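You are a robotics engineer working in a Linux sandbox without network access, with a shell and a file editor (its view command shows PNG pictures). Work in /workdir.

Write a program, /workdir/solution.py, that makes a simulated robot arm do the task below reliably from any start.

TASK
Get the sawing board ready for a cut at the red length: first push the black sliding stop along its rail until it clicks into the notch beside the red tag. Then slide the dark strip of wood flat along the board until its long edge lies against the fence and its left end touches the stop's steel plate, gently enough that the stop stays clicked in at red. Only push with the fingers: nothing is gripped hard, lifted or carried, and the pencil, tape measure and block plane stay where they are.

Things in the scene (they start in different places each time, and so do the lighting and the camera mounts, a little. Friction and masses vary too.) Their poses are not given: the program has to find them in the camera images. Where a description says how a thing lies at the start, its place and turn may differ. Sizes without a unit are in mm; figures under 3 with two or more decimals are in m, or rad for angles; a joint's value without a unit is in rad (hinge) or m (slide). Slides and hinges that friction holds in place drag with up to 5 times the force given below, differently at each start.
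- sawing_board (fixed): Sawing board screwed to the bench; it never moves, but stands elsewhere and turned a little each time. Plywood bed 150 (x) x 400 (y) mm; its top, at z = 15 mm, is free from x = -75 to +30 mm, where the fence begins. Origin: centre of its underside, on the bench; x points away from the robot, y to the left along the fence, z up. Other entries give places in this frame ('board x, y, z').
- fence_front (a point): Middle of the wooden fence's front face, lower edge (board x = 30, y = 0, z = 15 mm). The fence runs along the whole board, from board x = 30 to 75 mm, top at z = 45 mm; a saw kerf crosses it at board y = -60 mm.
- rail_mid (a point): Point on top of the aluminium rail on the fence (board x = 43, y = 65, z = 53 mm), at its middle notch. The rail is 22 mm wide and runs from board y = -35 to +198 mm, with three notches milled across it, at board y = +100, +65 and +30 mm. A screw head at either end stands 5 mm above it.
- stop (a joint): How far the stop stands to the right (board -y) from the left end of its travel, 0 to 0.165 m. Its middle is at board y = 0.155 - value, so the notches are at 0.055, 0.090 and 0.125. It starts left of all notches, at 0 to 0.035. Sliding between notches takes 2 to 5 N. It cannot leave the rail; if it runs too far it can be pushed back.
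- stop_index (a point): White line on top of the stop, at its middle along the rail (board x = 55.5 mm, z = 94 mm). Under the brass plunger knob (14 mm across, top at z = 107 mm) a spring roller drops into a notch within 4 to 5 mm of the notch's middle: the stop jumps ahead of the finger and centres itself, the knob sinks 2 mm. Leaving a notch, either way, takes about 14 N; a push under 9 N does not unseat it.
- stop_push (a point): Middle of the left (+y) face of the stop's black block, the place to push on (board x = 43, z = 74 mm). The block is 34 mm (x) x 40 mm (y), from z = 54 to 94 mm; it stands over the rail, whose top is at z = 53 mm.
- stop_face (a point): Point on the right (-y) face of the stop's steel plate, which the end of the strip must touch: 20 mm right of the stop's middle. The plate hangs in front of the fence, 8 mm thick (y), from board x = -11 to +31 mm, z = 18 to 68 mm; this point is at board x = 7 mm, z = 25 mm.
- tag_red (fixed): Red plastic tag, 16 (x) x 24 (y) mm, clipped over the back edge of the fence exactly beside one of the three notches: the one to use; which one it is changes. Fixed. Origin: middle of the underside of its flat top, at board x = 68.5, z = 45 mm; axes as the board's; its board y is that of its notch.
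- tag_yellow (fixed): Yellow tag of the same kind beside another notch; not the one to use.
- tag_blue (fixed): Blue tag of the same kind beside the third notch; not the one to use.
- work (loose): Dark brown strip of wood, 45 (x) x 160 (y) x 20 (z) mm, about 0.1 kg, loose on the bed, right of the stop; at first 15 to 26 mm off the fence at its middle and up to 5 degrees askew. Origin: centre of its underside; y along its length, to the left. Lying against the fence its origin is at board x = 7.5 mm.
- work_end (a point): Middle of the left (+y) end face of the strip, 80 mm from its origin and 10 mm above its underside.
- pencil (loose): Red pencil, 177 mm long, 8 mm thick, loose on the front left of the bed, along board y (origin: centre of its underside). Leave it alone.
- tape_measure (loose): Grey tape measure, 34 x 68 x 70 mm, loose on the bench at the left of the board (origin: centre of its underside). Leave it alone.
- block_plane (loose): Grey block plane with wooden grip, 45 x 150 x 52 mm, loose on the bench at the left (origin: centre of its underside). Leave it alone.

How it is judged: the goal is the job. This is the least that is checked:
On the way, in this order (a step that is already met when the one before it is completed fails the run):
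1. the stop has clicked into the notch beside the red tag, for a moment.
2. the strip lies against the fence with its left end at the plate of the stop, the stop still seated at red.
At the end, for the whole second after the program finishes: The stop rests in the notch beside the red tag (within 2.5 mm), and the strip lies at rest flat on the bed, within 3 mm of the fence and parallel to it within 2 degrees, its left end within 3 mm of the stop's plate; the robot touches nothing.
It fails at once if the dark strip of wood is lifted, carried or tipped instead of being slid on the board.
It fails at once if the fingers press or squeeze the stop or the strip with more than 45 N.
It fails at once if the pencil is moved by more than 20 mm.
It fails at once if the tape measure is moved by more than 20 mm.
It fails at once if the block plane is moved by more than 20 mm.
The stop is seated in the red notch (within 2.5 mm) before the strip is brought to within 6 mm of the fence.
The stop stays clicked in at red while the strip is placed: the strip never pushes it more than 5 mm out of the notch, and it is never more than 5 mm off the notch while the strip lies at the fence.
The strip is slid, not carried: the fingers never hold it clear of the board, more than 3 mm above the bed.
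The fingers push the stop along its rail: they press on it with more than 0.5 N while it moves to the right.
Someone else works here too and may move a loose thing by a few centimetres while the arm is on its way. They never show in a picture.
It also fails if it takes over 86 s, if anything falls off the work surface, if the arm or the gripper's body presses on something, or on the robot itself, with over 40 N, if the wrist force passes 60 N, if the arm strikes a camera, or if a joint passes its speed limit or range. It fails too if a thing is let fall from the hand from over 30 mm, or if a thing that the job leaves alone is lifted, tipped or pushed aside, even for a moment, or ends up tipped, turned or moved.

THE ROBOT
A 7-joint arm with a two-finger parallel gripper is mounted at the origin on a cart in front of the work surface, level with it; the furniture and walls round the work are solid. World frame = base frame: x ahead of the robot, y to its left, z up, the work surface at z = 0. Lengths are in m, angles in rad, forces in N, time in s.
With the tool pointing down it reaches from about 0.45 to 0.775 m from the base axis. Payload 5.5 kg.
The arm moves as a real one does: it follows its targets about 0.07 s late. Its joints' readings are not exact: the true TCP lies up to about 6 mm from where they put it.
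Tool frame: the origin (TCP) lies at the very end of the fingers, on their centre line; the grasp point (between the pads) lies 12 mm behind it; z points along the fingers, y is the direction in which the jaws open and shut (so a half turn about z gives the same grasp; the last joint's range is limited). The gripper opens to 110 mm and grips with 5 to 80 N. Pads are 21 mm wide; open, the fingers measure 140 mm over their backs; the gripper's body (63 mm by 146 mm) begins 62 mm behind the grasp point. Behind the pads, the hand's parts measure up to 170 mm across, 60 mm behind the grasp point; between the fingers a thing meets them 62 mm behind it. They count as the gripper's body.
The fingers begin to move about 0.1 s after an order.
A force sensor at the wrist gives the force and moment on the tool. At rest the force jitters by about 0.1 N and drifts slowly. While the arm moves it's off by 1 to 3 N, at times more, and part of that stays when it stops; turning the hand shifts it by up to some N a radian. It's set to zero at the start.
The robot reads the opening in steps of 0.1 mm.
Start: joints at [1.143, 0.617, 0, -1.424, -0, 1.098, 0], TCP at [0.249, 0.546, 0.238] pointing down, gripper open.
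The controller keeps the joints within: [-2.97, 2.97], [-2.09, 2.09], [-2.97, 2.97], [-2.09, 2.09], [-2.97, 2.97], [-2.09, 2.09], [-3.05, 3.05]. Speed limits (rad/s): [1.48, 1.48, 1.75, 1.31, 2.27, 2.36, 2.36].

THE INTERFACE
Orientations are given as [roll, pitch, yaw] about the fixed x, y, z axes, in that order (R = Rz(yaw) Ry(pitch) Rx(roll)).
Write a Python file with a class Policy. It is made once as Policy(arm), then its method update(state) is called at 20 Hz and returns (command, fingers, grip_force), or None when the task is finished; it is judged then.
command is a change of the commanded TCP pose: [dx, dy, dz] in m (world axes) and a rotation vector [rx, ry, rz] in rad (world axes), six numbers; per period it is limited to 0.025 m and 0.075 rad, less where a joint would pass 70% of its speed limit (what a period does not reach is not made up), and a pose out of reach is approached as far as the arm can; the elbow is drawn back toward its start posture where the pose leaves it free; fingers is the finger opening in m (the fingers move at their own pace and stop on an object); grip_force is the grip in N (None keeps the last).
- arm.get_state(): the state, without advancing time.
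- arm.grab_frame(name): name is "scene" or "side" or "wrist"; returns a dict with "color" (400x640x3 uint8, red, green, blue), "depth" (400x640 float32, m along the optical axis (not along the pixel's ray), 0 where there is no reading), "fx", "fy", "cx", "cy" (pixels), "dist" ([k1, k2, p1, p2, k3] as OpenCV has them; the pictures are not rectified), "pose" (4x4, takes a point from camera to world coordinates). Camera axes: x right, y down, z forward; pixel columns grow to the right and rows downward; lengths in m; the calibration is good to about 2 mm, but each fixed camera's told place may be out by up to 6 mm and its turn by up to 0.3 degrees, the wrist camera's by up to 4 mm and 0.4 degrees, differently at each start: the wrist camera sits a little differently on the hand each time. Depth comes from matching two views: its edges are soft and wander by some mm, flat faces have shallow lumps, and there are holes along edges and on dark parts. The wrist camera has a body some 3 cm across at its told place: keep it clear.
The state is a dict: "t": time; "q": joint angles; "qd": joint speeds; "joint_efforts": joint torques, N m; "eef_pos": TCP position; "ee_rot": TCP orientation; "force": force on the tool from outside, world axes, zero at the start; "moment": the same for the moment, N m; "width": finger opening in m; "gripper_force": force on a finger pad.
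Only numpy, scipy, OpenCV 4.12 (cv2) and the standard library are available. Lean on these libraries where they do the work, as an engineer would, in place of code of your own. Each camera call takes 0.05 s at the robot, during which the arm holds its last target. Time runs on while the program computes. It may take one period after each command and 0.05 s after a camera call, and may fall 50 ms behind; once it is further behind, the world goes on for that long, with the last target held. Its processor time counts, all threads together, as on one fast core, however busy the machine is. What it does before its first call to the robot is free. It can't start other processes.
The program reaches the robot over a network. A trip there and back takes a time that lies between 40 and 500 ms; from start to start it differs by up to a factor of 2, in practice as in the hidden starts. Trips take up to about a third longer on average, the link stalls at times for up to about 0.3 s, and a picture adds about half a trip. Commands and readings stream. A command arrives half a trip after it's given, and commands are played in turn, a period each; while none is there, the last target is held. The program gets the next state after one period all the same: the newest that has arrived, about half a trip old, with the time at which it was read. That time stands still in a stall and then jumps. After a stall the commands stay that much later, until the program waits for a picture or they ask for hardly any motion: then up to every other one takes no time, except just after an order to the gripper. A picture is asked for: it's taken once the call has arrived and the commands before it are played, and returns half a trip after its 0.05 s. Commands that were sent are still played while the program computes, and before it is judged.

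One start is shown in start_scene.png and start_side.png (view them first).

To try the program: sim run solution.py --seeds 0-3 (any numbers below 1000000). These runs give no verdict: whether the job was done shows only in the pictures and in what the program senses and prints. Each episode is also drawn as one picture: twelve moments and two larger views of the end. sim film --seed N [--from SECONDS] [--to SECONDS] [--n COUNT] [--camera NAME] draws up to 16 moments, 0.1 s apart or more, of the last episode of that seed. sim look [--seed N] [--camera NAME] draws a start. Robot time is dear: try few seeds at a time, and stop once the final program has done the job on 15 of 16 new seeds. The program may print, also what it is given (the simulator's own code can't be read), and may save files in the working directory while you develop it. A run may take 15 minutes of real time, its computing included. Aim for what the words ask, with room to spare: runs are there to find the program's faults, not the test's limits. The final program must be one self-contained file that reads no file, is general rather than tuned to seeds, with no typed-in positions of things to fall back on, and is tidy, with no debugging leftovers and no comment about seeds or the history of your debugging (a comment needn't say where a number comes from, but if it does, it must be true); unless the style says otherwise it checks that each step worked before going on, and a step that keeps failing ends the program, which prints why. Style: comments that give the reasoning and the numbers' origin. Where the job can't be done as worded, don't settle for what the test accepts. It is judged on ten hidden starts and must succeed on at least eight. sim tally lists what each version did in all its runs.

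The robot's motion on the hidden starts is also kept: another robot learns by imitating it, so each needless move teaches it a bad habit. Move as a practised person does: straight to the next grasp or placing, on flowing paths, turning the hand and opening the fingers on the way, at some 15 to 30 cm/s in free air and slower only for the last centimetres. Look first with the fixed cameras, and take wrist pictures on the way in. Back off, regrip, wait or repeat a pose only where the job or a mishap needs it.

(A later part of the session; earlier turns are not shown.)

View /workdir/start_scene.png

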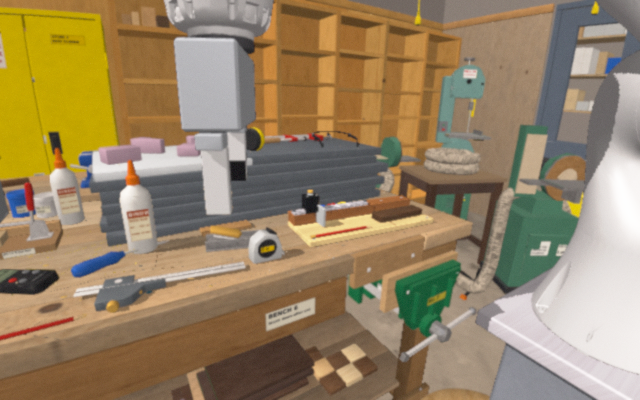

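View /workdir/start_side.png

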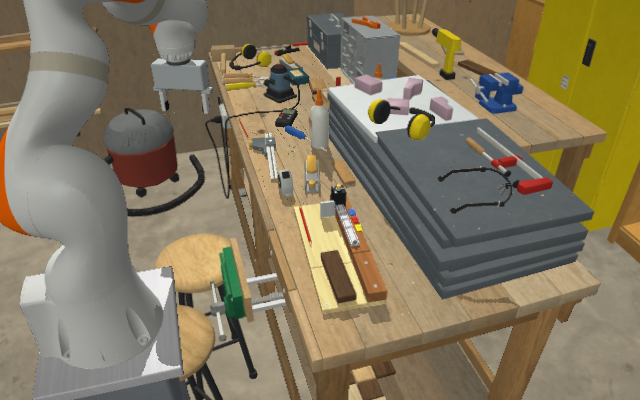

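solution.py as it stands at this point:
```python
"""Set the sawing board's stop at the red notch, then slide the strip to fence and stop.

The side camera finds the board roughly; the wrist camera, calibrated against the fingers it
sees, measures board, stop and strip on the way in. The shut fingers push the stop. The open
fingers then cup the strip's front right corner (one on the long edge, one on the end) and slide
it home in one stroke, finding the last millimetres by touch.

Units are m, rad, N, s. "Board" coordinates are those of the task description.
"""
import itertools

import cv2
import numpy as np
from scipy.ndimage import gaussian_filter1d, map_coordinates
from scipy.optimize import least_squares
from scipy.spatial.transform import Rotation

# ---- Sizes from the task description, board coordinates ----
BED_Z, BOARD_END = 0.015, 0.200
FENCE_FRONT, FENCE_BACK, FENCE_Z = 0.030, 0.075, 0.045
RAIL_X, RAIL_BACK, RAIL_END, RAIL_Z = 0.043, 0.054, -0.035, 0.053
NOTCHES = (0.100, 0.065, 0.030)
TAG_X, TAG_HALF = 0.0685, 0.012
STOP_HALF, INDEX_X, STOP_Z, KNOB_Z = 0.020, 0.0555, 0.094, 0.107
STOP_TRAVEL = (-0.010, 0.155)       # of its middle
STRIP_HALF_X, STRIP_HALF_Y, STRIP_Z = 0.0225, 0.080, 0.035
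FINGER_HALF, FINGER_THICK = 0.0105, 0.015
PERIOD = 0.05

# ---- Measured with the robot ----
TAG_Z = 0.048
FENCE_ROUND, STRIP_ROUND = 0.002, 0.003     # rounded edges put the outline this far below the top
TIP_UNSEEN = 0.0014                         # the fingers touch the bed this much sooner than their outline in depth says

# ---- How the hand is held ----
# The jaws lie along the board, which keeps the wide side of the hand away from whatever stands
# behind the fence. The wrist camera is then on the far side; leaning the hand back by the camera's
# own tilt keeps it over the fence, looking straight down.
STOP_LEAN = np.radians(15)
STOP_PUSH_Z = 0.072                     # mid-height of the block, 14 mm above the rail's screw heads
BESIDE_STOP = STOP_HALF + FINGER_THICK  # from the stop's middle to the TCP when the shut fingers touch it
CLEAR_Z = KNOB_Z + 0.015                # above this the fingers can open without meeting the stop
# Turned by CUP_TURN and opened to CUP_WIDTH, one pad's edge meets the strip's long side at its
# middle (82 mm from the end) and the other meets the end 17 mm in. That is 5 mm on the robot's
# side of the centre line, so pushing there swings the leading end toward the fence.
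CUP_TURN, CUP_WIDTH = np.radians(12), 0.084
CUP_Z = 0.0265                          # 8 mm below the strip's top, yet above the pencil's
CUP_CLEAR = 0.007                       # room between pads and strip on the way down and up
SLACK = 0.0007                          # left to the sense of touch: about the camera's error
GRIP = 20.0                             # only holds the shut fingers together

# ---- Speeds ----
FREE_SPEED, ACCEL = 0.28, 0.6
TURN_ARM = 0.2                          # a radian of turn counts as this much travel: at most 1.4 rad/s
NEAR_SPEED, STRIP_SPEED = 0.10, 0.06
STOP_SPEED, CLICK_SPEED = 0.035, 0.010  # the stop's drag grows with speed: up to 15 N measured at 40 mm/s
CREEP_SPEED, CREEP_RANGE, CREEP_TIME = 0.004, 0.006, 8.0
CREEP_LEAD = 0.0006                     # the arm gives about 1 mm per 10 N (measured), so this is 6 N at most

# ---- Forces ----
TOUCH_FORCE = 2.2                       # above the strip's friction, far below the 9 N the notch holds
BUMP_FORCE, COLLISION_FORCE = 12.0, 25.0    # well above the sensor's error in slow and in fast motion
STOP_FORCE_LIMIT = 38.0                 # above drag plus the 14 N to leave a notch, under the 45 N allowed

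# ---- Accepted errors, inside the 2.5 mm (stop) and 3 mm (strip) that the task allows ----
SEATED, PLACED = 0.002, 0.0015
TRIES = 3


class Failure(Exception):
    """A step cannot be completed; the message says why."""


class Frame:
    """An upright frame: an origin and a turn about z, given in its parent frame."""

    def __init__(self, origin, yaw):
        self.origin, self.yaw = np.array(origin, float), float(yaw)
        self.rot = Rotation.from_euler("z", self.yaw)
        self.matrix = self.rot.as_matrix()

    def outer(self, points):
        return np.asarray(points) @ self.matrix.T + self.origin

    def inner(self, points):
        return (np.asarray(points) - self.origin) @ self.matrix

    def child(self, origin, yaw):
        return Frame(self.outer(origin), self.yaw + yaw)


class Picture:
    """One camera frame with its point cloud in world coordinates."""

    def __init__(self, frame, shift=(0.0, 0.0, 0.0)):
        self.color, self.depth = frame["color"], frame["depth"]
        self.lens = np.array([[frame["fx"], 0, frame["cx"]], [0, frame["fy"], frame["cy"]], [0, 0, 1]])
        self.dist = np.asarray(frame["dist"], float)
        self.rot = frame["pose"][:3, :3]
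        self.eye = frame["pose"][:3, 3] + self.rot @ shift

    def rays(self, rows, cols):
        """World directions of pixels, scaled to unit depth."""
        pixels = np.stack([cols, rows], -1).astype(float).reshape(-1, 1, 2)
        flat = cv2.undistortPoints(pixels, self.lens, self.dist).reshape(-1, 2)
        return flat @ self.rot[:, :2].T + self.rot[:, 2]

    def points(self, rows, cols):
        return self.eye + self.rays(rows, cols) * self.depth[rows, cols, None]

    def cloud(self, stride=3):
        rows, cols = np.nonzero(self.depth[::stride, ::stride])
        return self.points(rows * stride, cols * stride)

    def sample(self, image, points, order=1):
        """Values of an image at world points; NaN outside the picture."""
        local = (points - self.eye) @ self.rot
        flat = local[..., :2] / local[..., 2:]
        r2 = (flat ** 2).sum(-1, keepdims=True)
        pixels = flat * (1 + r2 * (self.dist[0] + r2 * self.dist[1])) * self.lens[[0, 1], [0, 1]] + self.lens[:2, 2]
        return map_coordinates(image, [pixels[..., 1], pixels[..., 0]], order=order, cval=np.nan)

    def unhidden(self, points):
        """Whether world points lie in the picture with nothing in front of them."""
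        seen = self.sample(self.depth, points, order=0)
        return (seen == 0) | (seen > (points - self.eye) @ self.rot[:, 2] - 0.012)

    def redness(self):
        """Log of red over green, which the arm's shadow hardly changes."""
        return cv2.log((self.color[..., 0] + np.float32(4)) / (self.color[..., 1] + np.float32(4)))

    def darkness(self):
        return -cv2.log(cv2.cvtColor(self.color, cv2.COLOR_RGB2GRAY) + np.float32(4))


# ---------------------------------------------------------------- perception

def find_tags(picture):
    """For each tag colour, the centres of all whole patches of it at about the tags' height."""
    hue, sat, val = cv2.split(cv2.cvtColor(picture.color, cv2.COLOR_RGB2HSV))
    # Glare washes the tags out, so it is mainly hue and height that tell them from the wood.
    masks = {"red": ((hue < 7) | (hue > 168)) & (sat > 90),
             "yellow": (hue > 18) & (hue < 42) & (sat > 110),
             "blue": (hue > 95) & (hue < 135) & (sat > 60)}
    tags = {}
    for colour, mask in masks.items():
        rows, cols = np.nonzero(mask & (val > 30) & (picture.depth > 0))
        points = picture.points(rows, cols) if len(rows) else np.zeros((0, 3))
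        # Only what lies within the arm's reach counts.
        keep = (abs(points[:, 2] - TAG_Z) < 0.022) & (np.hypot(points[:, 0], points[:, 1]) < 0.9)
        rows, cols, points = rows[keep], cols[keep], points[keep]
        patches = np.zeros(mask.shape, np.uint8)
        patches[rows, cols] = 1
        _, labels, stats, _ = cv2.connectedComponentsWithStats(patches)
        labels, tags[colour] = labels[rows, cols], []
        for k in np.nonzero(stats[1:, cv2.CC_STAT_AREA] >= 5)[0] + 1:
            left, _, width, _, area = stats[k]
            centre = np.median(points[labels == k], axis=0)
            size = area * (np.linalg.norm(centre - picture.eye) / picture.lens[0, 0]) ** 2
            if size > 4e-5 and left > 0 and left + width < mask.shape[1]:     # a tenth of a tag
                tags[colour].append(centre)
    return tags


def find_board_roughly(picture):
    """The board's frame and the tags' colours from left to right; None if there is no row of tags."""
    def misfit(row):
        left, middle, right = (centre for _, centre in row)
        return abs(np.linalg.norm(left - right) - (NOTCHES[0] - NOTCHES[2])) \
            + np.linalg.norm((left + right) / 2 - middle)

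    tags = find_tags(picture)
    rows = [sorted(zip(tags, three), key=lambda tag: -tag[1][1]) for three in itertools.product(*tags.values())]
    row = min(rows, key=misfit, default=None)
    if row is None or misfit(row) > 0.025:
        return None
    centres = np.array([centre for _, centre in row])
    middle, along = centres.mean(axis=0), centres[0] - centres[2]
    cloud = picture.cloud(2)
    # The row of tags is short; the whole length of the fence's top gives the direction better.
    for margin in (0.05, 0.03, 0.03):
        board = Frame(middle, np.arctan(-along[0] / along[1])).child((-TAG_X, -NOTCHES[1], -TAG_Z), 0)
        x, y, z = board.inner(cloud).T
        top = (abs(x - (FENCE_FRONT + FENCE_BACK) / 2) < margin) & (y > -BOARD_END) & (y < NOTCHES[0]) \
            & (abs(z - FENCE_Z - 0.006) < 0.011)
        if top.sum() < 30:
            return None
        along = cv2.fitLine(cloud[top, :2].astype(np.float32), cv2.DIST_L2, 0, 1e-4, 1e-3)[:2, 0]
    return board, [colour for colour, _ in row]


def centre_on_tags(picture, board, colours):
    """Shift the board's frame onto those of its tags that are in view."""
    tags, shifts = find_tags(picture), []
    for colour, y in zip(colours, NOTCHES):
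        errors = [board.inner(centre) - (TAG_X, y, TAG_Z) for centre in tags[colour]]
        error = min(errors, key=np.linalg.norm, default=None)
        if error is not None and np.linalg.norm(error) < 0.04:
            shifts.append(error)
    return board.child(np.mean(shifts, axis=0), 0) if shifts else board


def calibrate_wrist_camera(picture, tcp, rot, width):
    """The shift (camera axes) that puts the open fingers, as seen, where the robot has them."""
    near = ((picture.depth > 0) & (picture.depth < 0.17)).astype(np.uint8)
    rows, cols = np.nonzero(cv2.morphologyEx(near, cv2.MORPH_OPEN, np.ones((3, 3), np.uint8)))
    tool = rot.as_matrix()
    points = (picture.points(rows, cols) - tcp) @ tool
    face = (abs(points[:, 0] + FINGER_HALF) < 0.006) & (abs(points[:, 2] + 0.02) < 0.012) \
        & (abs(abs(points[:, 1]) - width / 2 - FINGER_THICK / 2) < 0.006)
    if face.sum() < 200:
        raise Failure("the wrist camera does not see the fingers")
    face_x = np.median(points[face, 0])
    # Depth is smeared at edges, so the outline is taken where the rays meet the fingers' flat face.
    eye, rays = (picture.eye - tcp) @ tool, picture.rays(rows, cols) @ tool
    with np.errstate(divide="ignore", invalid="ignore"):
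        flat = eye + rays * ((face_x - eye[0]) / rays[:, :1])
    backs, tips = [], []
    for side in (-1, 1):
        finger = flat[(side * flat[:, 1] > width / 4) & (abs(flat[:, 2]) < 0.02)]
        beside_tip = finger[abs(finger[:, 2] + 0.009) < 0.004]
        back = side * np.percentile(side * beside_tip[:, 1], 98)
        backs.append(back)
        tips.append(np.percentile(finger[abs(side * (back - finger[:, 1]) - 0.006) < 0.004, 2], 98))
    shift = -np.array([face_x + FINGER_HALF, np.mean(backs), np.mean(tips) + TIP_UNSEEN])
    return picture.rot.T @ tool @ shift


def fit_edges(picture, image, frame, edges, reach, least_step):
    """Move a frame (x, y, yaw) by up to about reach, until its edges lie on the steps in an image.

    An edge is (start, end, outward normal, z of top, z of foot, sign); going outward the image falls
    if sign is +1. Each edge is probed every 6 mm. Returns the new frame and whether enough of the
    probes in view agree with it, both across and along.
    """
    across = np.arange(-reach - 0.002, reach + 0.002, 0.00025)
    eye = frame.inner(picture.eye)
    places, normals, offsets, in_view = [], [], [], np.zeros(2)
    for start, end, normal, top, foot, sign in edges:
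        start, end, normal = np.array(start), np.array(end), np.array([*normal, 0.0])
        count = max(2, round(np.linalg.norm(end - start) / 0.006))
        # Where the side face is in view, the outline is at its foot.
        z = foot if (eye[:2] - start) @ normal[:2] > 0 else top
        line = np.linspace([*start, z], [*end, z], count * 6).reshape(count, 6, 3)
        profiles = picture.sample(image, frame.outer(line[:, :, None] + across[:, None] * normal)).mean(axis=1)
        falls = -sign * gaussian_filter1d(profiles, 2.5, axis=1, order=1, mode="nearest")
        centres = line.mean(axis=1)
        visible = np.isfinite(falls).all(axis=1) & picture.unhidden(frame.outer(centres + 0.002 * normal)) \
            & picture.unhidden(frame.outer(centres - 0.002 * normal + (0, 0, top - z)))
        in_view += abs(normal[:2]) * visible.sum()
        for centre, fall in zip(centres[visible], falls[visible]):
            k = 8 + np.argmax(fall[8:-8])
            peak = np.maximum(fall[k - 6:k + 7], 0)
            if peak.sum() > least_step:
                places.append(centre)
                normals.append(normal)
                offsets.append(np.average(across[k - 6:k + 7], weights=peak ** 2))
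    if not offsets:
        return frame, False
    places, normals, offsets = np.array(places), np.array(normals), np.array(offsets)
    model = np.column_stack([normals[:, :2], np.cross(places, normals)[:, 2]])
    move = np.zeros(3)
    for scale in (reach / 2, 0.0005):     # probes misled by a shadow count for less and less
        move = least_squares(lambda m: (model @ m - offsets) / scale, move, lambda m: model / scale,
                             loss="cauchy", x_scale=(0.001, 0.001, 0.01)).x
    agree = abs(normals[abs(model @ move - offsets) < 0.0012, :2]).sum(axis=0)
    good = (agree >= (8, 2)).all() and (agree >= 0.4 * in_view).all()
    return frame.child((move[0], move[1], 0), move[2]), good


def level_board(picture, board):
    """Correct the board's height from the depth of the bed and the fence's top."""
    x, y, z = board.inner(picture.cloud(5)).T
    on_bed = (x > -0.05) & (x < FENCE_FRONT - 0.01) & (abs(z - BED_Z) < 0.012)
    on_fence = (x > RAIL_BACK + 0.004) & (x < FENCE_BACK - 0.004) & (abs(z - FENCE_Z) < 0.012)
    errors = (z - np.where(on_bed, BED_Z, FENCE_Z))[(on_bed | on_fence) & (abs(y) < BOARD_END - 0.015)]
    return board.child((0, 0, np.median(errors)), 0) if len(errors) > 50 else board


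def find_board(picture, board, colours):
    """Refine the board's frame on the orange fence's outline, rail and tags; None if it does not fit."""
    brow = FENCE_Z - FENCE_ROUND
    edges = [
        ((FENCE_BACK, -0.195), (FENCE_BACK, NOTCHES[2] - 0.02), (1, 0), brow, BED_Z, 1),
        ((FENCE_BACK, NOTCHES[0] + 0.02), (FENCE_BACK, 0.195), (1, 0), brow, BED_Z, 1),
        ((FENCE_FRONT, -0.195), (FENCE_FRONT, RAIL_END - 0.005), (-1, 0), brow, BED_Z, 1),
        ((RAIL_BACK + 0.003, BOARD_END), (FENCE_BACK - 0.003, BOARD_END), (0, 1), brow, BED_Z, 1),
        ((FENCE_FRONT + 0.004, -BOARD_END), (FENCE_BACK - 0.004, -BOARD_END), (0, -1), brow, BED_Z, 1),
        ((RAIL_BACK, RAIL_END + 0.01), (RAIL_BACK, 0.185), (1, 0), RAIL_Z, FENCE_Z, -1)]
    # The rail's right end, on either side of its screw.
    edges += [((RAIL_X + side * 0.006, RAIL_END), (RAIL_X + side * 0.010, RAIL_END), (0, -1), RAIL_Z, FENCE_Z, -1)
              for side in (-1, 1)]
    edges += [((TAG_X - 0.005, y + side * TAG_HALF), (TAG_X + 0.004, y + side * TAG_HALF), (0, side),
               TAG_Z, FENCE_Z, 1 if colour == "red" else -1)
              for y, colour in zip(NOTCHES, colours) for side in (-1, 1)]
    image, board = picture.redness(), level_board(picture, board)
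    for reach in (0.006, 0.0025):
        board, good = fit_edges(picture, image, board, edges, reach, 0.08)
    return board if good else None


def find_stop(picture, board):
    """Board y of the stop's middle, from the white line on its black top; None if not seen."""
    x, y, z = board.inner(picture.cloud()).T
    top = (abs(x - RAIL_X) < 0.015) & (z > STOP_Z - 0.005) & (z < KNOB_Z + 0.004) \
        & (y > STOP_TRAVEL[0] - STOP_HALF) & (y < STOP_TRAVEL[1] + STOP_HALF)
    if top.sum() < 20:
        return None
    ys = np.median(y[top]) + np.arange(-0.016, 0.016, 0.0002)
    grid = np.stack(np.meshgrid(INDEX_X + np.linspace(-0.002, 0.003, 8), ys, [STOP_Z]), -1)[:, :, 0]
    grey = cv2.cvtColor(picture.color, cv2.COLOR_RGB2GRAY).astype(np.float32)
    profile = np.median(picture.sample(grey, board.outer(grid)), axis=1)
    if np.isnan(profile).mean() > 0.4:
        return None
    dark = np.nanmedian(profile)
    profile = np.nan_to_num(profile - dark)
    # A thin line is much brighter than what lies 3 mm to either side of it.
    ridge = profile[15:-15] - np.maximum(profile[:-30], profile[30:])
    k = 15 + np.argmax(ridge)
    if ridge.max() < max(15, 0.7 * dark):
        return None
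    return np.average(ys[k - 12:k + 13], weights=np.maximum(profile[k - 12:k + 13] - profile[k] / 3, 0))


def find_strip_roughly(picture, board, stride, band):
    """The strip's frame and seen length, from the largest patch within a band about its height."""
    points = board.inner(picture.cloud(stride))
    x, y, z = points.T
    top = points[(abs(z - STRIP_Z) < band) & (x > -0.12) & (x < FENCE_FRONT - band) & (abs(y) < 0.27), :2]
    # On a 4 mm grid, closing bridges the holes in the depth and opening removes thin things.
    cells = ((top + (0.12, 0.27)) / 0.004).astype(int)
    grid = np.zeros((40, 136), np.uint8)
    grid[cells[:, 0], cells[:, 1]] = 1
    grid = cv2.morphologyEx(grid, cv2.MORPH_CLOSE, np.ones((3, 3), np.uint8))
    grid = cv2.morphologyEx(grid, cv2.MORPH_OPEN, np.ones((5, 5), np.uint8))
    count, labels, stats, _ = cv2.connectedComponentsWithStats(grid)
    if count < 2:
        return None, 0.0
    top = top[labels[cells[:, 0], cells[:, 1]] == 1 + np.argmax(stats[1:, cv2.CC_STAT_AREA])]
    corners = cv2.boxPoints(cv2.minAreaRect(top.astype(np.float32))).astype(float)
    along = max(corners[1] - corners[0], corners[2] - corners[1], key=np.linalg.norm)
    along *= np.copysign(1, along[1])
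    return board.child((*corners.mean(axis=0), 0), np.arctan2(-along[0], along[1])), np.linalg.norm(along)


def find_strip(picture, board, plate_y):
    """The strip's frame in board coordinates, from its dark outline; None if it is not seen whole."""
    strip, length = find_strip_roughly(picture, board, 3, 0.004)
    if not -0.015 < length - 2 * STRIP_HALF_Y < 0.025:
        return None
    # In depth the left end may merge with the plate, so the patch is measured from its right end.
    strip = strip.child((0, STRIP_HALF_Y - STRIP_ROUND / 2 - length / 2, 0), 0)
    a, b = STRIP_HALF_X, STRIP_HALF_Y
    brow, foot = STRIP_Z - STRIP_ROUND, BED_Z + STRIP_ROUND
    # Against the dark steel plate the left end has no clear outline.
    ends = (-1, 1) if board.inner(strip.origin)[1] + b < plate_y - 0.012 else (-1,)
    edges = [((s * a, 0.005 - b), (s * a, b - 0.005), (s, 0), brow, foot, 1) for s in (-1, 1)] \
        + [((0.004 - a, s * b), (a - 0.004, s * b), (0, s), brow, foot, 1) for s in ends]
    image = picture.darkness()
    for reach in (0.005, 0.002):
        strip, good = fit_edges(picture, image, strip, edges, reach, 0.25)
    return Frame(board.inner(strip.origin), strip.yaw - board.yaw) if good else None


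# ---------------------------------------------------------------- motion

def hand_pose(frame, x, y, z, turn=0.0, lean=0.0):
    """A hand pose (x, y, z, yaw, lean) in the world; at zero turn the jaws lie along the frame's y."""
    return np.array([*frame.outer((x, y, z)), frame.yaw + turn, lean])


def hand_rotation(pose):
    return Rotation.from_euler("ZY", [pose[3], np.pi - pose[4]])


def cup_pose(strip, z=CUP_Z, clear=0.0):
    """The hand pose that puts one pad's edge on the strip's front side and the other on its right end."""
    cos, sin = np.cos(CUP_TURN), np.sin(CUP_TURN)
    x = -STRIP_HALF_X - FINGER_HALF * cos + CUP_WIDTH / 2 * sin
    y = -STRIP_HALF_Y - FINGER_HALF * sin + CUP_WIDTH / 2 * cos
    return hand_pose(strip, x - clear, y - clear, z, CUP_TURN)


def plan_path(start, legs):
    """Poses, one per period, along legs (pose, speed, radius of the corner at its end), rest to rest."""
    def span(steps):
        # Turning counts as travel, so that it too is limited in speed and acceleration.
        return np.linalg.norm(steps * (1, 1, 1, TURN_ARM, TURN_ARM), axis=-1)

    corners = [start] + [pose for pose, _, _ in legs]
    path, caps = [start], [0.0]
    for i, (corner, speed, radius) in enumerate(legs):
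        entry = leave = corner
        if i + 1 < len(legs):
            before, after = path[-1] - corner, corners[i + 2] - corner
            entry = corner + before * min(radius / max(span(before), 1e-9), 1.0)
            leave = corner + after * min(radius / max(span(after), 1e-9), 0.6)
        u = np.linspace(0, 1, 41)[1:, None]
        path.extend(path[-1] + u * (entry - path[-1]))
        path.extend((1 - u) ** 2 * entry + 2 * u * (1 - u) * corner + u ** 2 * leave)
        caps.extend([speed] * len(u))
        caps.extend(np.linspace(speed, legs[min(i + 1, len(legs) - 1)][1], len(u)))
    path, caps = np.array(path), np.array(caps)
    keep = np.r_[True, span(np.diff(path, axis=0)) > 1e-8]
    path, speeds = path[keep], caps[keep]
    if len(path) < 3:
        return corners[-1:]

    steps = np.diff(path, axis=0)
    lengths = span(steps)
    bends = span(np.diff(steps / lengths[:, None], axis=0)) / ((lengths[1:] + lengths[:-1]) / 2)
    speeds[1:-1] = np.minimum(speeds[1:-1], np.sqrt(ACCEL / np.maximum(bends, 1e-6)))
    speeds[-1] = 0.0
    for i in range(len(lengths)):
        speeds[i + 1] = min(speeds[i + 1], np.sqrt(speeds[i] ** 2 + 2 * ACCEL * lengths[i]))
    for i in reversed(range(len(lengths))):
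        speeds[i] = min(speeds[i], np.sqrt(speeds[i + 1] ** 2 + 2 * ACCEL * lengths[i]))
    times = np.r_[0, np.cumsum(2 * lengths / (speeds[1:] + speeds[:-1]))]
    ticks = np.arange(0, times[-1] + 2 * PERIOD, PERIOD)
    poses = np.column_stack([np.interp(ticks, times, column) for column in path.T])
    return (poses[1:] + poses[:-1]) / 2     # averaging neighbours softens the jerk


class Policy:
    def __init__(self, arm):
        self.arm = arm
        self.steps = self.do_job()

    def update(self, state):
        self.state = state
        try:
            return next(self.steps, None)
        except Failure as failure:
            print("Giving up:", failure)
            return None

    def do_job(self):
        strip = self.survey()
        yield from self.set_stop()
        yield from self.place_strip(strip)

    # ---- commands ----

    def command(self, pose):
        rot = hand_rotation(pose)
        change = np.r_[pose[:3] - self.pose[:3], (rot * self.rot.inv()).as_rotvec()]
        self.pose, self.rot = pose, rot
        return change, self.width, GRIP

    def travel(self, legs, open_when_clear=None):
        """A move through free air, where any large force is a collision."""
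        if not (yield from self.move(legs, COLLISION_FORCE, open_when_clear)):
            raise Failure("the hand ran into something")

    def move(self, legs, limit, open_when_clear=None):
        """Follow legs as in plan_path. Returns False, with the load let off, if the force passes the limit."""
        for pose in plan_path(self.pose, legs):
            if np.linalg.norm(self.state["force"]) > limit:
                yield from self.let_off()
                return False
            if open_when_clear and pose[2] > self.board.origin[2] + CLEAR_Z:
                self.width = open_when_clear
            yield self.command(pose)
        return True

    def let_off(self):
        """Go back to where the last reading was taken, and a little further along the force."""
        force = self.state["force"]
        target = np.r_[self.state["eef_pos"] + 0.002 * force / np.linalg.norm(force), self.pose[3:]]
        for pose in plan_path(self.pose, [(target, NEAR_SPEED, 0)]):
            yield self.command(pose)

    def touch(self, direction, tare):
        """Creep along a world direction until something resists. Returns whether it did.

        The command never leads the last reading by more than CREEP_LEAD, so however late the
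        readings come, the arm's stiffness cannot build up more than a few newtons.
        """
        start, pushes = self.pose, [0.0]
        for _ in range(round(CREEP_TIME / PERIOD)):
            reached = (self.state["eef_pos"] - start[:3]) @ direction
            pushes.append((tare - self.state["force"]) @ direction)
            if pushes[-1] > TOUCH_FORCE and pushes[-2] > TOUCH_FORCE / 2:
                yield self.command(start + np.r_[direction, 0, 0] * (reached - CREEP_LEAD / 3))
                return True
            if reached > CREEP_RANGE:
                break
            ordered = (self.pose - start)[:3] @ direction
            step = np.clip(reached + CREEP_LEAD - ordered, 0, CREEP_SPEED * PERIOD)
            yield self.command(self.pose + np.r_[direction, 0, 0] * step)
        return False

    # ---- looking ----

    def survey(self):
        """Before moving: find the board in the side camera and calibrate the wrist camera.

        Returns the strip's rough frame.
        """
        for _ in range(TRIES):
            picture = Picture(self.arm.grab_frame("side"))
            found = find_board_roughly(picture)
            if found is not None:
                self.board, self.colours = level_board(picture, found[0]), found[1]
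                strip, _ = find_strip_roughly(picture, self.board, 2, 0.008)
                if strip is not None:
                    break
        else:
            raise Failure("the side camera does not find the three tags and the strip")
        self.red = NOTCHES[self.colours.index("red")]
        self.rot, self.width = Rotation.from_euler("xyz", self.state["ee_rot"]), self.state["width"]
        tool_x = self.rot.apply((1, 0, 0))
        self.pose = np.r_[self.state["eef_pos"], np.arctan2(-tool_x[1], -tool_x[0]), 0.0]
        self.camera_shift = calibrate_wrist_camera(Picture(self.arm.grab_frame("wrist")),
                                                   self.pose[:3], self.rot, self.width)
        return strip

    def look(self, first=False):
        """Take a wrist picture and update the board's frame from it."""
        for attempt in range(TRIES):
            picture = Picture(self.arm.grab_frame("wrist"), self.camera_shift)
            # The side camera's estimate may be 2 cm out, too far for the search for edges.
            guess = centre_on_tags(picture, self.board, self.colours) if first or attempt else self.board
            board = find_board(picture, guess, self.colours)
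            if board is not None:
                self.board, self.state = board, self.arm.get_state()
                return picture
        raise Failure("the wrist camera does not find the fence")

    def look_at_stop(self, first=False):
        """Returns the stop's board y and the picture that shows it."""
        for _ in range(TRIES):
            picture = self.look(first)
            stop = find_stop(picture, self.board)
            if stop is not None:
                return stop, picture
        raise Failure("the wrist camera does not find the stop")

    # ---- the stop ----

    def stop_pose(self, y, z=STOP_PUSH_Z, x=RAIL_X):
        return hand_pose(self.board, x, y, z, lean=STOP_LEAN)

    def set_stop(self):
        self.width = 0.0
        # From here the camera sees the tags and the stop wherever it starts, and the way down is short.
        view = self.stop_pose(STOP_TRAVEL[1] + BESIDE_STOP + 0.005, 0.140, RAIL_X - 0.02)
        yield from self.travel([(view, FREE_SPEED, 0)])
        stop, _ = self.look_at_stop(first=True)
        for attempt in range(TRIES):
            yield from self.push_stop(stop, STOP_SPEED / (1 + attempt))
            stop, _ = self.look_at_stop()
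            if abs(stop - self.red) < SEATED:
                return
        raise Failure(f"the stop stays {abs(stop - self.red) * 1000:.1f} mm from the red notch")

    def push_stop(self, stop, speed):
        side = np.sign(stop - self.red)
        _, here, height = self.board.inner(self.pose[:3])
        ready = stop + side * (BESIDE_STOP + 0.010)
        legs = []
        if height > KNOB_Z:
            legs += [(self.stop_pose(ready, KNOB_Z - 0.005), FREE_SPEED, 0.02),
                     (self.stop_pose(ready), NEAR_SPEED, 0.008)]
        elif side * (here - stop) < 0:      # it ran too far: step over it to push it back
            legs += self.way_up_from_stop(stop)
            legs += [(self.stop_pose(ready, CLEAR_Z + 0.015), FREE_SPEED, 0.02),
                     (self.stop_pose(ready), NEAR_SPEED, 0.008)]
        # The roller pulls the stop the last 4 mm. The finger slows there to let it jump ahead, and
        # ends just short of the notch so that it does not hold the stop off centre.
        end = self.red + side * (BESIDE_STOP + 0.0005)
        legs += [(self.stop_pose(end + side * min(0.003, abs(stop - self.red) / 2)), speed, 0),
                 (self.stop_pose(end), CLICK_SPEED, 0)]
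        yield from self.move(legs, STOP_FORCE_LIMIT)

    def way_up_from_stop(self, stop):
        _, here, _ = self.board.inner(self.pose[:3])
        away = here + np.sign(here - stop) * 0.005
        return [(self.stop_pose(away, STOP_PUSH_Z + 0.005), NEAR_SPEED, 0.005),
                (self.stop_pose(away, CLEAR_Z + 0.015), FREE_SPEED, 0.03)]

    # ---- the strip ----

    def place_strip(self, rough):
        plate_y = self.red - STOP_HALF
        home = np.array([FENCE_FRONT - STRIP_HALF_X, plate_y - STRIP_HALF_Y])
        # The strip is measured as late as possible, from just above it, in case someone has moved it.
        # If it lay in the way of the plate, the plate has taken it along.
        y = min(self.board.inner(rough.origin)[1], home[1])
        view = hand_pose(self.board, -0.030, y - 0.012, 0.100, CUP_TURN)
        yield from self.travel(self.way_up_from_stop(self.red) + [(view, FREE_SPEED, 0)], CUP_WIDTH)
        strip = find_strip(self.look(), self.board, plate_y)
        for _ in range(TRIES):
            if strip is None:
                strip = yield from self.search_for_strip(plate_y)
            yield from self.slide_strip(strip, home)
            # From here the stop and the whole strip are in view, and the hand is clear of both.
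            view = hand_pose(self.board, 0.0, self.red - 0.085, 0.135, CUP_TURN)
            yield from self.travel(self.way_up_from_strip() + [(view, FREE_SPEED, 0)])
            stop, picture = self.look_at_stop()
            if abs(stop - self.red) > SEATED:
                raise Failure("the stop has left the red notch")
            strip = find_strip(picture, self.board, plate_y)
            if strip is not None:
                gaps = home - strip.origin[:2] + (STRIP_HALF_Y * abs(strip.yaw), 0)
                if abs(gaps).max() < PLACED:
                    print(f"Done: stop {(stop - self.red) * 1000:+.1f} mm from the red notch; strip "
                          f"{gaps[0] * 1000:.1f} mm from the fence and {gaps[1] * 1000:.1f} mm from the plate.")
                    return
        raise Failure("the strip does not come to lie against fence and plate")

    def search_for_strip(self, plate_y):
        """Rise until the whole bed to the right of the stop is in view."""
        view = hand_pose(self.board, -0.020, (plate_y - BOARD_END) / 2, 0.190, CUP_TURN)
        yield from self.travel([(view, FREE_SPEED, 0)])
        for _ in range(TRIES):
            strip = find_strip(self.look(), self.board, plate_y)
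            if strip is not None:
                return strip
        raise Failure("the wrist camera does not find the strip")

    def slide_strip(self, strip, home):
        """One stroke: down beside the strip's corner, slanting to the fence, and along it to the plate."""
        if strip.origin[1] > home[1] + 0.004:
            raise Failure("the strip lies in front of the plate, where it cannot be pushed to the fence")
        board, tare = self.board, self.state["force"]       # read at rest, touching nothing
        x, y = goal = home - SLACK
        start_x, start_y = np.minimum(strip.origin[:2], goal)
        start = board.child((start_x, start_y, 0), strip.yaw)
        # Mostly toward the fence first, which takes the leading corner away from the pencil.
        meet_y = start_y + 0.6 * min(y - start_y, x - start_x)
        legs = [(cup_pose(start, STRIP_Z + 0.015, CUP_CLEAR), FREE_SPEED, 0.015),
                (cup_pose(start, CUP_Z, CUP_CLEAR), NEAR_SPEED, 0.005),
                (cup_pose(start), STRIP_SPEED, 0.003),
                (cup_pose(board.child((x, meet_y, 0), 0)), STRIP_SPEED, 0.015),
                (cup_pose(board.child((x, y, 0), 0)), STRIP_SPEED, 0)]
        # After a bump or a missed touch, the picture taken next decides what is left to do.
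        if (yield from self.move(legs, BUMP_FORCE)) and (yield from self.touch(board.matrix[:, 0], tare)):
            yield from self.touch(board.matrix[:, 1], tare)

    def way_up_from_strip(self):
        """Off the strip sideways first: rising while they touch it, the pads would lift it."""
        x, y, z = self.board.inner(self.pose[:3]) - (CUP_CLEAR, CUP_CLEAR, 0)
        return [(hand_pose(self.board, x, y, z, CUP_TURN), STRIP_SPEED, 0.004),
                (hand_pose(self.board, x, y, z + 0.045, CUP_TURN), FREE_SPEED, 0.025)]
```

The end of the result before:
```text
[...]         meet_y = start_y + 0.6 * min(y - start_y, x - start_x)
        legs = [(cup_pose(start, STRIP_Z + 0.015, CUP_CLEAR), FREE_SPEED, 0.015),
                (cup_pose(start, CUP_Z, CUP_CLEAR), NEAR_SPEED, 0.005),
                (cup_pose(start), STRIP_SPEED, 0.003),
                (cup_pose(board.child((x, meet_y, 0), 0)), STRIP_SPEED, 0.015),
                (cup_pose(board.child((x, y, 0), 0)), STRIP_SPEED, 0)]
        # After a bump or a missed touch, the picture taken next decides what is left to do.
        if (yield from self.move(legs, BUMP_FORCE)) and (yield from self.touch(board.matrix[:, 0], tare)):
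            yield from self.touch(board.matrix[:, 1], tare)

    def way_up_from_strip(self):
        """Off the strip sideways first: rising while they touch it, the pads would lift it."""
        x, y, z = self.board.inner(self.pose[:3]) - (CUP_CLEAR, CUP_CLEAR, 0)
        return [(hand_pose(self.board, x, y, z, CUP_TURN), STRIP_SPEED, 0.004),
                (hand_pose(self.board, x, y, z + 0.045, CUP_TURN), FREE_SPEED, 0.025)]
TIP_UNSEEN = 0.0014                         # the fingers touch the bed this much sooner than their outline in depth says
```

```bash
cd /workdir; python3 - <<'E'
s=open('solution.py').read()
def rep(a,b):
    global s
    assert s.count(a)==1,a
    s=s.replace(a,b)
rep("""TAG_Z = 0.048
FENCE_ROUND, STRIP_ROUND = 0.002, 0.003     # rounded edges put the outline this far below the top
TIP_UNSEEN = 0.0014                         # the fingers touch the bed this much sooner than their outline in depth says
""","""TAG_Z = 0.048                               # top of a tag
FENCE_ROUND, STRIP_ROUND = 0.002, 0.003     # rounded edges put the outline this far below the top
TIP_UNSEEN = 0.0014                         # the fingers reach this far beyond their outline in depth
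""")
rep("# mid-height of the block, 14 mm","# about the block's middle, 14 mm")
rep("# 8 mm below the strip's top, yet above the pencil's","# 8.5 mm below the strip's top, 3.5 mm above the pencil's")
rep("""        self.rot = Rotation.from_euler("z", self.yaw)
        self.matrix = self.rot.as_matrix()
""","""        self.matrix = Rotation.from_euler("z", self.yaw).as_matrix()
""")
rep("""            if pushes[-1] > TOUCH_FORCE and pushes[-2] > TOUCH_FORCE / 2:
""","""            # Until the arm has caught up with its commands the sensor errs by up to 3 N.
            settled = np.linalg.norm(self.state["eef_pos"] - self.pose[:3]) < 2 * CREEP_LEAD
            threshold = TOUCH_FORCE if settled else TOUCH_FORCE + 3.0
            if pushes[-1] > threshold and pushes[-2] > threshold / 2:
""")
rep("""        self.steps = self.do_job()
""","""        self.state = None                           # newest reading
        self.pose = self.rot = self.width = None    # last command: hand pose, its rotation, finger opening
        self.board = self.colours = self.red = None     # board frame, tag colours, board y of the red notch
        self.camera_shift = None
        self.steps = self.do_job()
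""")
rep("""    near = ((picture.depth > 0)""","""    # The fingertips are 0.15 m from the camera; at the start nothing else but the hand is that near.
    near = ((picture.depth > 0)""")
rep("""    ys = np.median(y[top])""","""    # Depth gives the block's place to a few mm; the brightness along the rail is read there in 0.2 mm steps.
    ys = np.median(y[top])""")
open('solution.py','w').write(s)
E
awk 'length>120' solution.py; sim run solution.py --seeds 1000-1007
```

```text
seed 1000: ran (15.5 s)
  peaks (forces smoothed over 0.04 s; joint_speed as a share of its limit): {'wrist_N': 24.05, 'joint_speed': 0.45}
  printed:
    Done: stop +0.5 mm from the red notch; strip -0.3 mm from the fence and -0.6 mm from the plate.
seed 1001: ran (15.8 s)
  peaks (forces smoothed over 0.04 s; joint_speed as a share of its limit): {'wrist_N': 19.82, 'joint_speed': 0.4}
  printed:
    Done: stop +0.5 mm from the red notch; strip 0.0 mm from the fence and 0.2 mm from the plate.
seed 1002: ran (15.49 s)
  peaks (forces smoothed over 0.04 s; joint_speed as a share of its limit): {'wrist_N': 23.22, 'joint_speed': 0.39}
  printed:
    Done: stop +0.5 mm from the red notch; strip 0.3 mm from the fence and 0.1 mm from the plate.
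seed 1003: ran (16.06 s)
  peaks (forces smoothed over 0.04 s; joint_speed as a share of its limit): {'wrist_N': 23.49, 'joint_speed': 0.41}
  printed:
    Done: stop +0.5 mm from the red notch; strip -0.3 mm from the fence and -0.6 mm from the plate.
seed 1004: ran (16.37 s)
  peaks (forces smoothed over 0.04 s; joint_speed as a share of its limit): {'wrist_N': 12.02, 'joint_speed': 0.37}
  printed:
    Done: stop +0.5 mm from the red notch; strip 0.1 mm from the fence and 0.0 mm from the plate.
seed 1005: ran (15.92 s)
  peaks (forces smoothed over 0.04 s; joint_speed as a share of its limit): {'wrist_N': 20.96, 'joint_speed': 0.39}
  printed:
    Done: stop +0.4 mm from the red notch; strip -0.2 mm from the fence and -0.4 mm from the plate.
seed 1006: ran (15.21 s)
  peaks (forces smoothed over 0.04 s; joint_speed as a share of its limit): {'wrist_N': 20.76, 'joint_speed': 0.47}
  printed:
    Done: stop +0.3 mm from the red notch; strip -0.0 mm from the fence and 0.0 mm from the plate.
seed 1007: ran (14.42 s)
  peaks (forces smoothed over 0.04 s; joint_speed as a share of its limit): {'wrist_N': 15.07, 'joint_speed': 0.37}
  printed:
    Done: stop +0.4 mm from the red notch; strip -0.1 mm from the fence and -0.4 mm from the plate.
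seed 1000 drawn, picture: /workdir/pics/film_41_1000.png
seed 1001 drawn, picture: /workdir/pics/film_41_1001.png
seed 1002 drawn, picture: /workdir/pics/film_41_1002.png
seed 1003 drawn, picture: /workdir/pics/film_41_1003.png
seed 1004 drawn, picture: /workdir/pics/film_41_1004.png
seed 1005 drawn, picture: /workdir/pics/film_41_1005.png
seed 1006 drawn, picture: /workdir/pics/film_41_1006.png
seed 1007 drawn, picture: /workdir/pics/film_41_1007.png
8 run
```

```bash
cd /workdir; sim run solution.py --seeds 1008-1015 | grep -v drawn; sim tally; python3 - <<'E'
import cv2,numpy as np,glob
ims=[]
for i in range(1000,1016):
    im=cv2.imread(glob.glob('pics/film_*_%d.png'%i)[0]); a=im[675:1075,:600]; b=cv2.resize(im[825:1075,810:1010],(320,400),interpolation=cv2.INTER_CUBIC)
    a=cv2.resize(np.hstack([a,b]),None,fx=.68,fy=.68,interpolation=cv2.INTER_AREA); cv2.putText(a,str(i),(200,265),0,.6,(255,255,255),2); ims.append(a)
ims+=[ims[0]*0]*2
cv2.imwrite('dev/m.png',np.vstack([np.hstack(ims[k:k+3]) for k in range(0,18,3)]))
E
```

View /workdir/dev/m.png

```text
seed 1008: ran (16.22 s)
  peaks (forces smoothed over 0.04 s; joint_speed as a share of its limit): {'wrist_N': 24.77, 'joint_speed': 0.41}
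  printed:
    Done: stop +0.4 mm from the red notch; strip -0.2 mm from the fence and -0.7 mm from the plate.
seed 1009: ran (16.15 s)
  peaks (forces smoothed over 0.04 s; joint_speed as a share of its limit): {'wrist_N': 23.64, 'joint_speed': 0.4}
  printed:
    Done: stop +0.1 mm from the red notch; strip -0.2 mm from the fence and -0.4 mm from the plate.
seed 1010: ran (16.41 s)
  peaks (forces smoothed over 0.04 s; joint_speed as a share of its limit): {'wrist_N': 12.98, 'joint_speed': 0.38}
  printed:
    Done: stop +0.5 mm from the red notch; strip -0.2 mm from the fence and -0.2 mm from the plate.
seed 1011: ran (15.42 s)
  peaks (forces smoothed over 0.04 s; joint_speed as a share of its limit): {'wrist_N': 25.78, 'joint_speed': 0.37}
  printed:
    Done: stop +0.6 mm from the red notch; strip -0.1 mm from the fence and -0.1 mm from the plate.
seed 1012: ran (15.99 s)
  peaks (forces smoothed over 0.04 s; joint_speed as a share of its limit): {'wrist_N': 24.49, 'joint_speed': 0.42}
  printed:
    Done: stop +0.7 mm from the red notch; strip -0.2 mm from the fence and -0.6 mm from the plate.
seed 1013: ran (15.94 s)
  peaks (forces smoothed over 0.04 s; joint_speed as a share of its limit): {'wrist_N': 25.79, 'joint_speed': 0.42}
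  printed:
    Done: stop +0.5 mm from the red notch; strip 0.0 mm from the fence and -0.1 mm from the plate.
seed 1014: ran (15.34 s)
  peaks (forces smoothed over 0.04 s; joint_speed as a share of its limit): {'wrist_N': 12.91, 'joint_speed': 0.39}
  printed:
    Done: stop +0.2 mm from the red notch; strip -0.2 mm from the fence and -0.6 mm from the plate.
seed 1015: ran (16.86 s)
  peaks (forces smoothed over 0.04 s; joint_speed as a share of its limit): {'wrist_N': 14.56, 'joint_speed': 0.41}
  printed:
    Done: stop +0.2 mm from the red notch; strip -0.2 mm from the fence and -0.3 mm from the plate.
8 run
version 1, dev/probe0.py: 4 runs, on seeds 0-3; peak wrist force 0 N, highest fall 0 mm, largest shift of a thing to be left alone 0 mm
version 2, dev/probe1.py: 2 runs, on seeds 0-1; peak wrist force 2 N, highest fall 0 mm, largest shift of a thing to be left alone 0 mm
version 3, dev/wrap.py: 8 runs, on seeds 0-7; peak wrist force 27 N, highest fall 0 mm, largest shift of a thing to be left alone 0 mm
version 4, dev/touchz.py: 3 runs, on seeds 0,4,6; peak wrist force 28 N, highest fall 0 mm, largest shift of a thing to be left alone 0 mm
version 5, dev/wrap.py: 14 runs, on seeds 4,7-11,102,106,111,117,124-125,136,141; peak wrist force 26 N, highest fall 0 mm, largest shift of a thing to be left alone 0 mm
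version 6, dev/faults.py: 2 runs, on seeds 20-21; peak wrist force 26 N, highest fall 0 mm, largest shift of a thing to be left alone 0 mm
version 7, solution.py as it stands: 16 runs, on seeds 1000-1015; peak wrist force 26 N, highest fall 0 mm, largest shift of a thing to be left alone 0 mm
```

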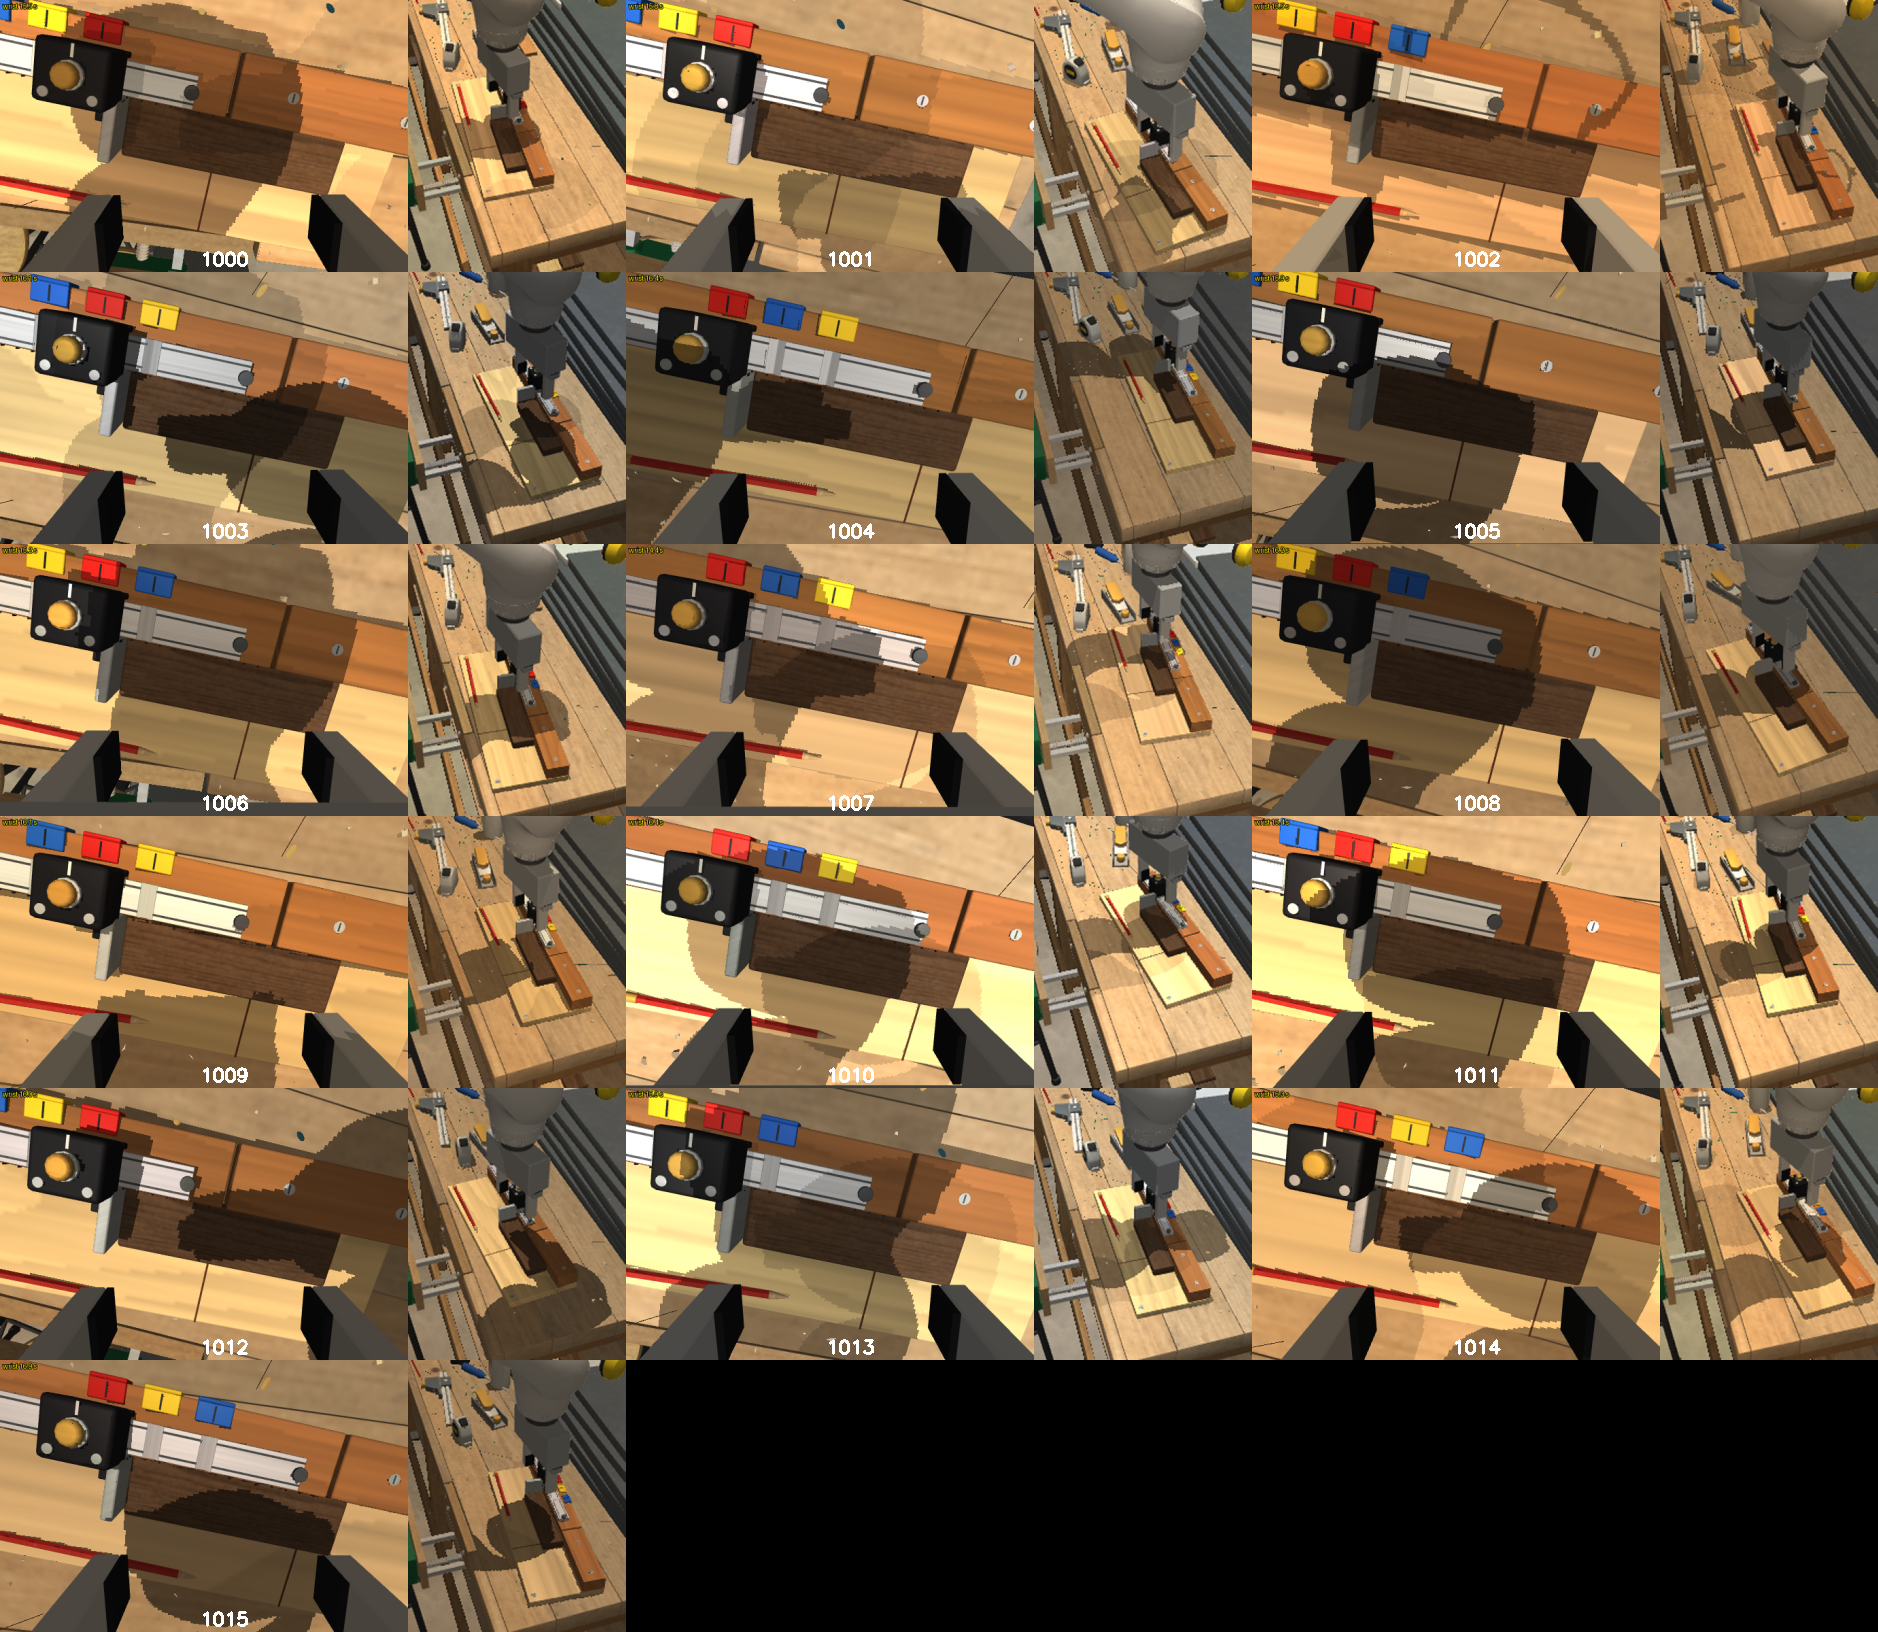

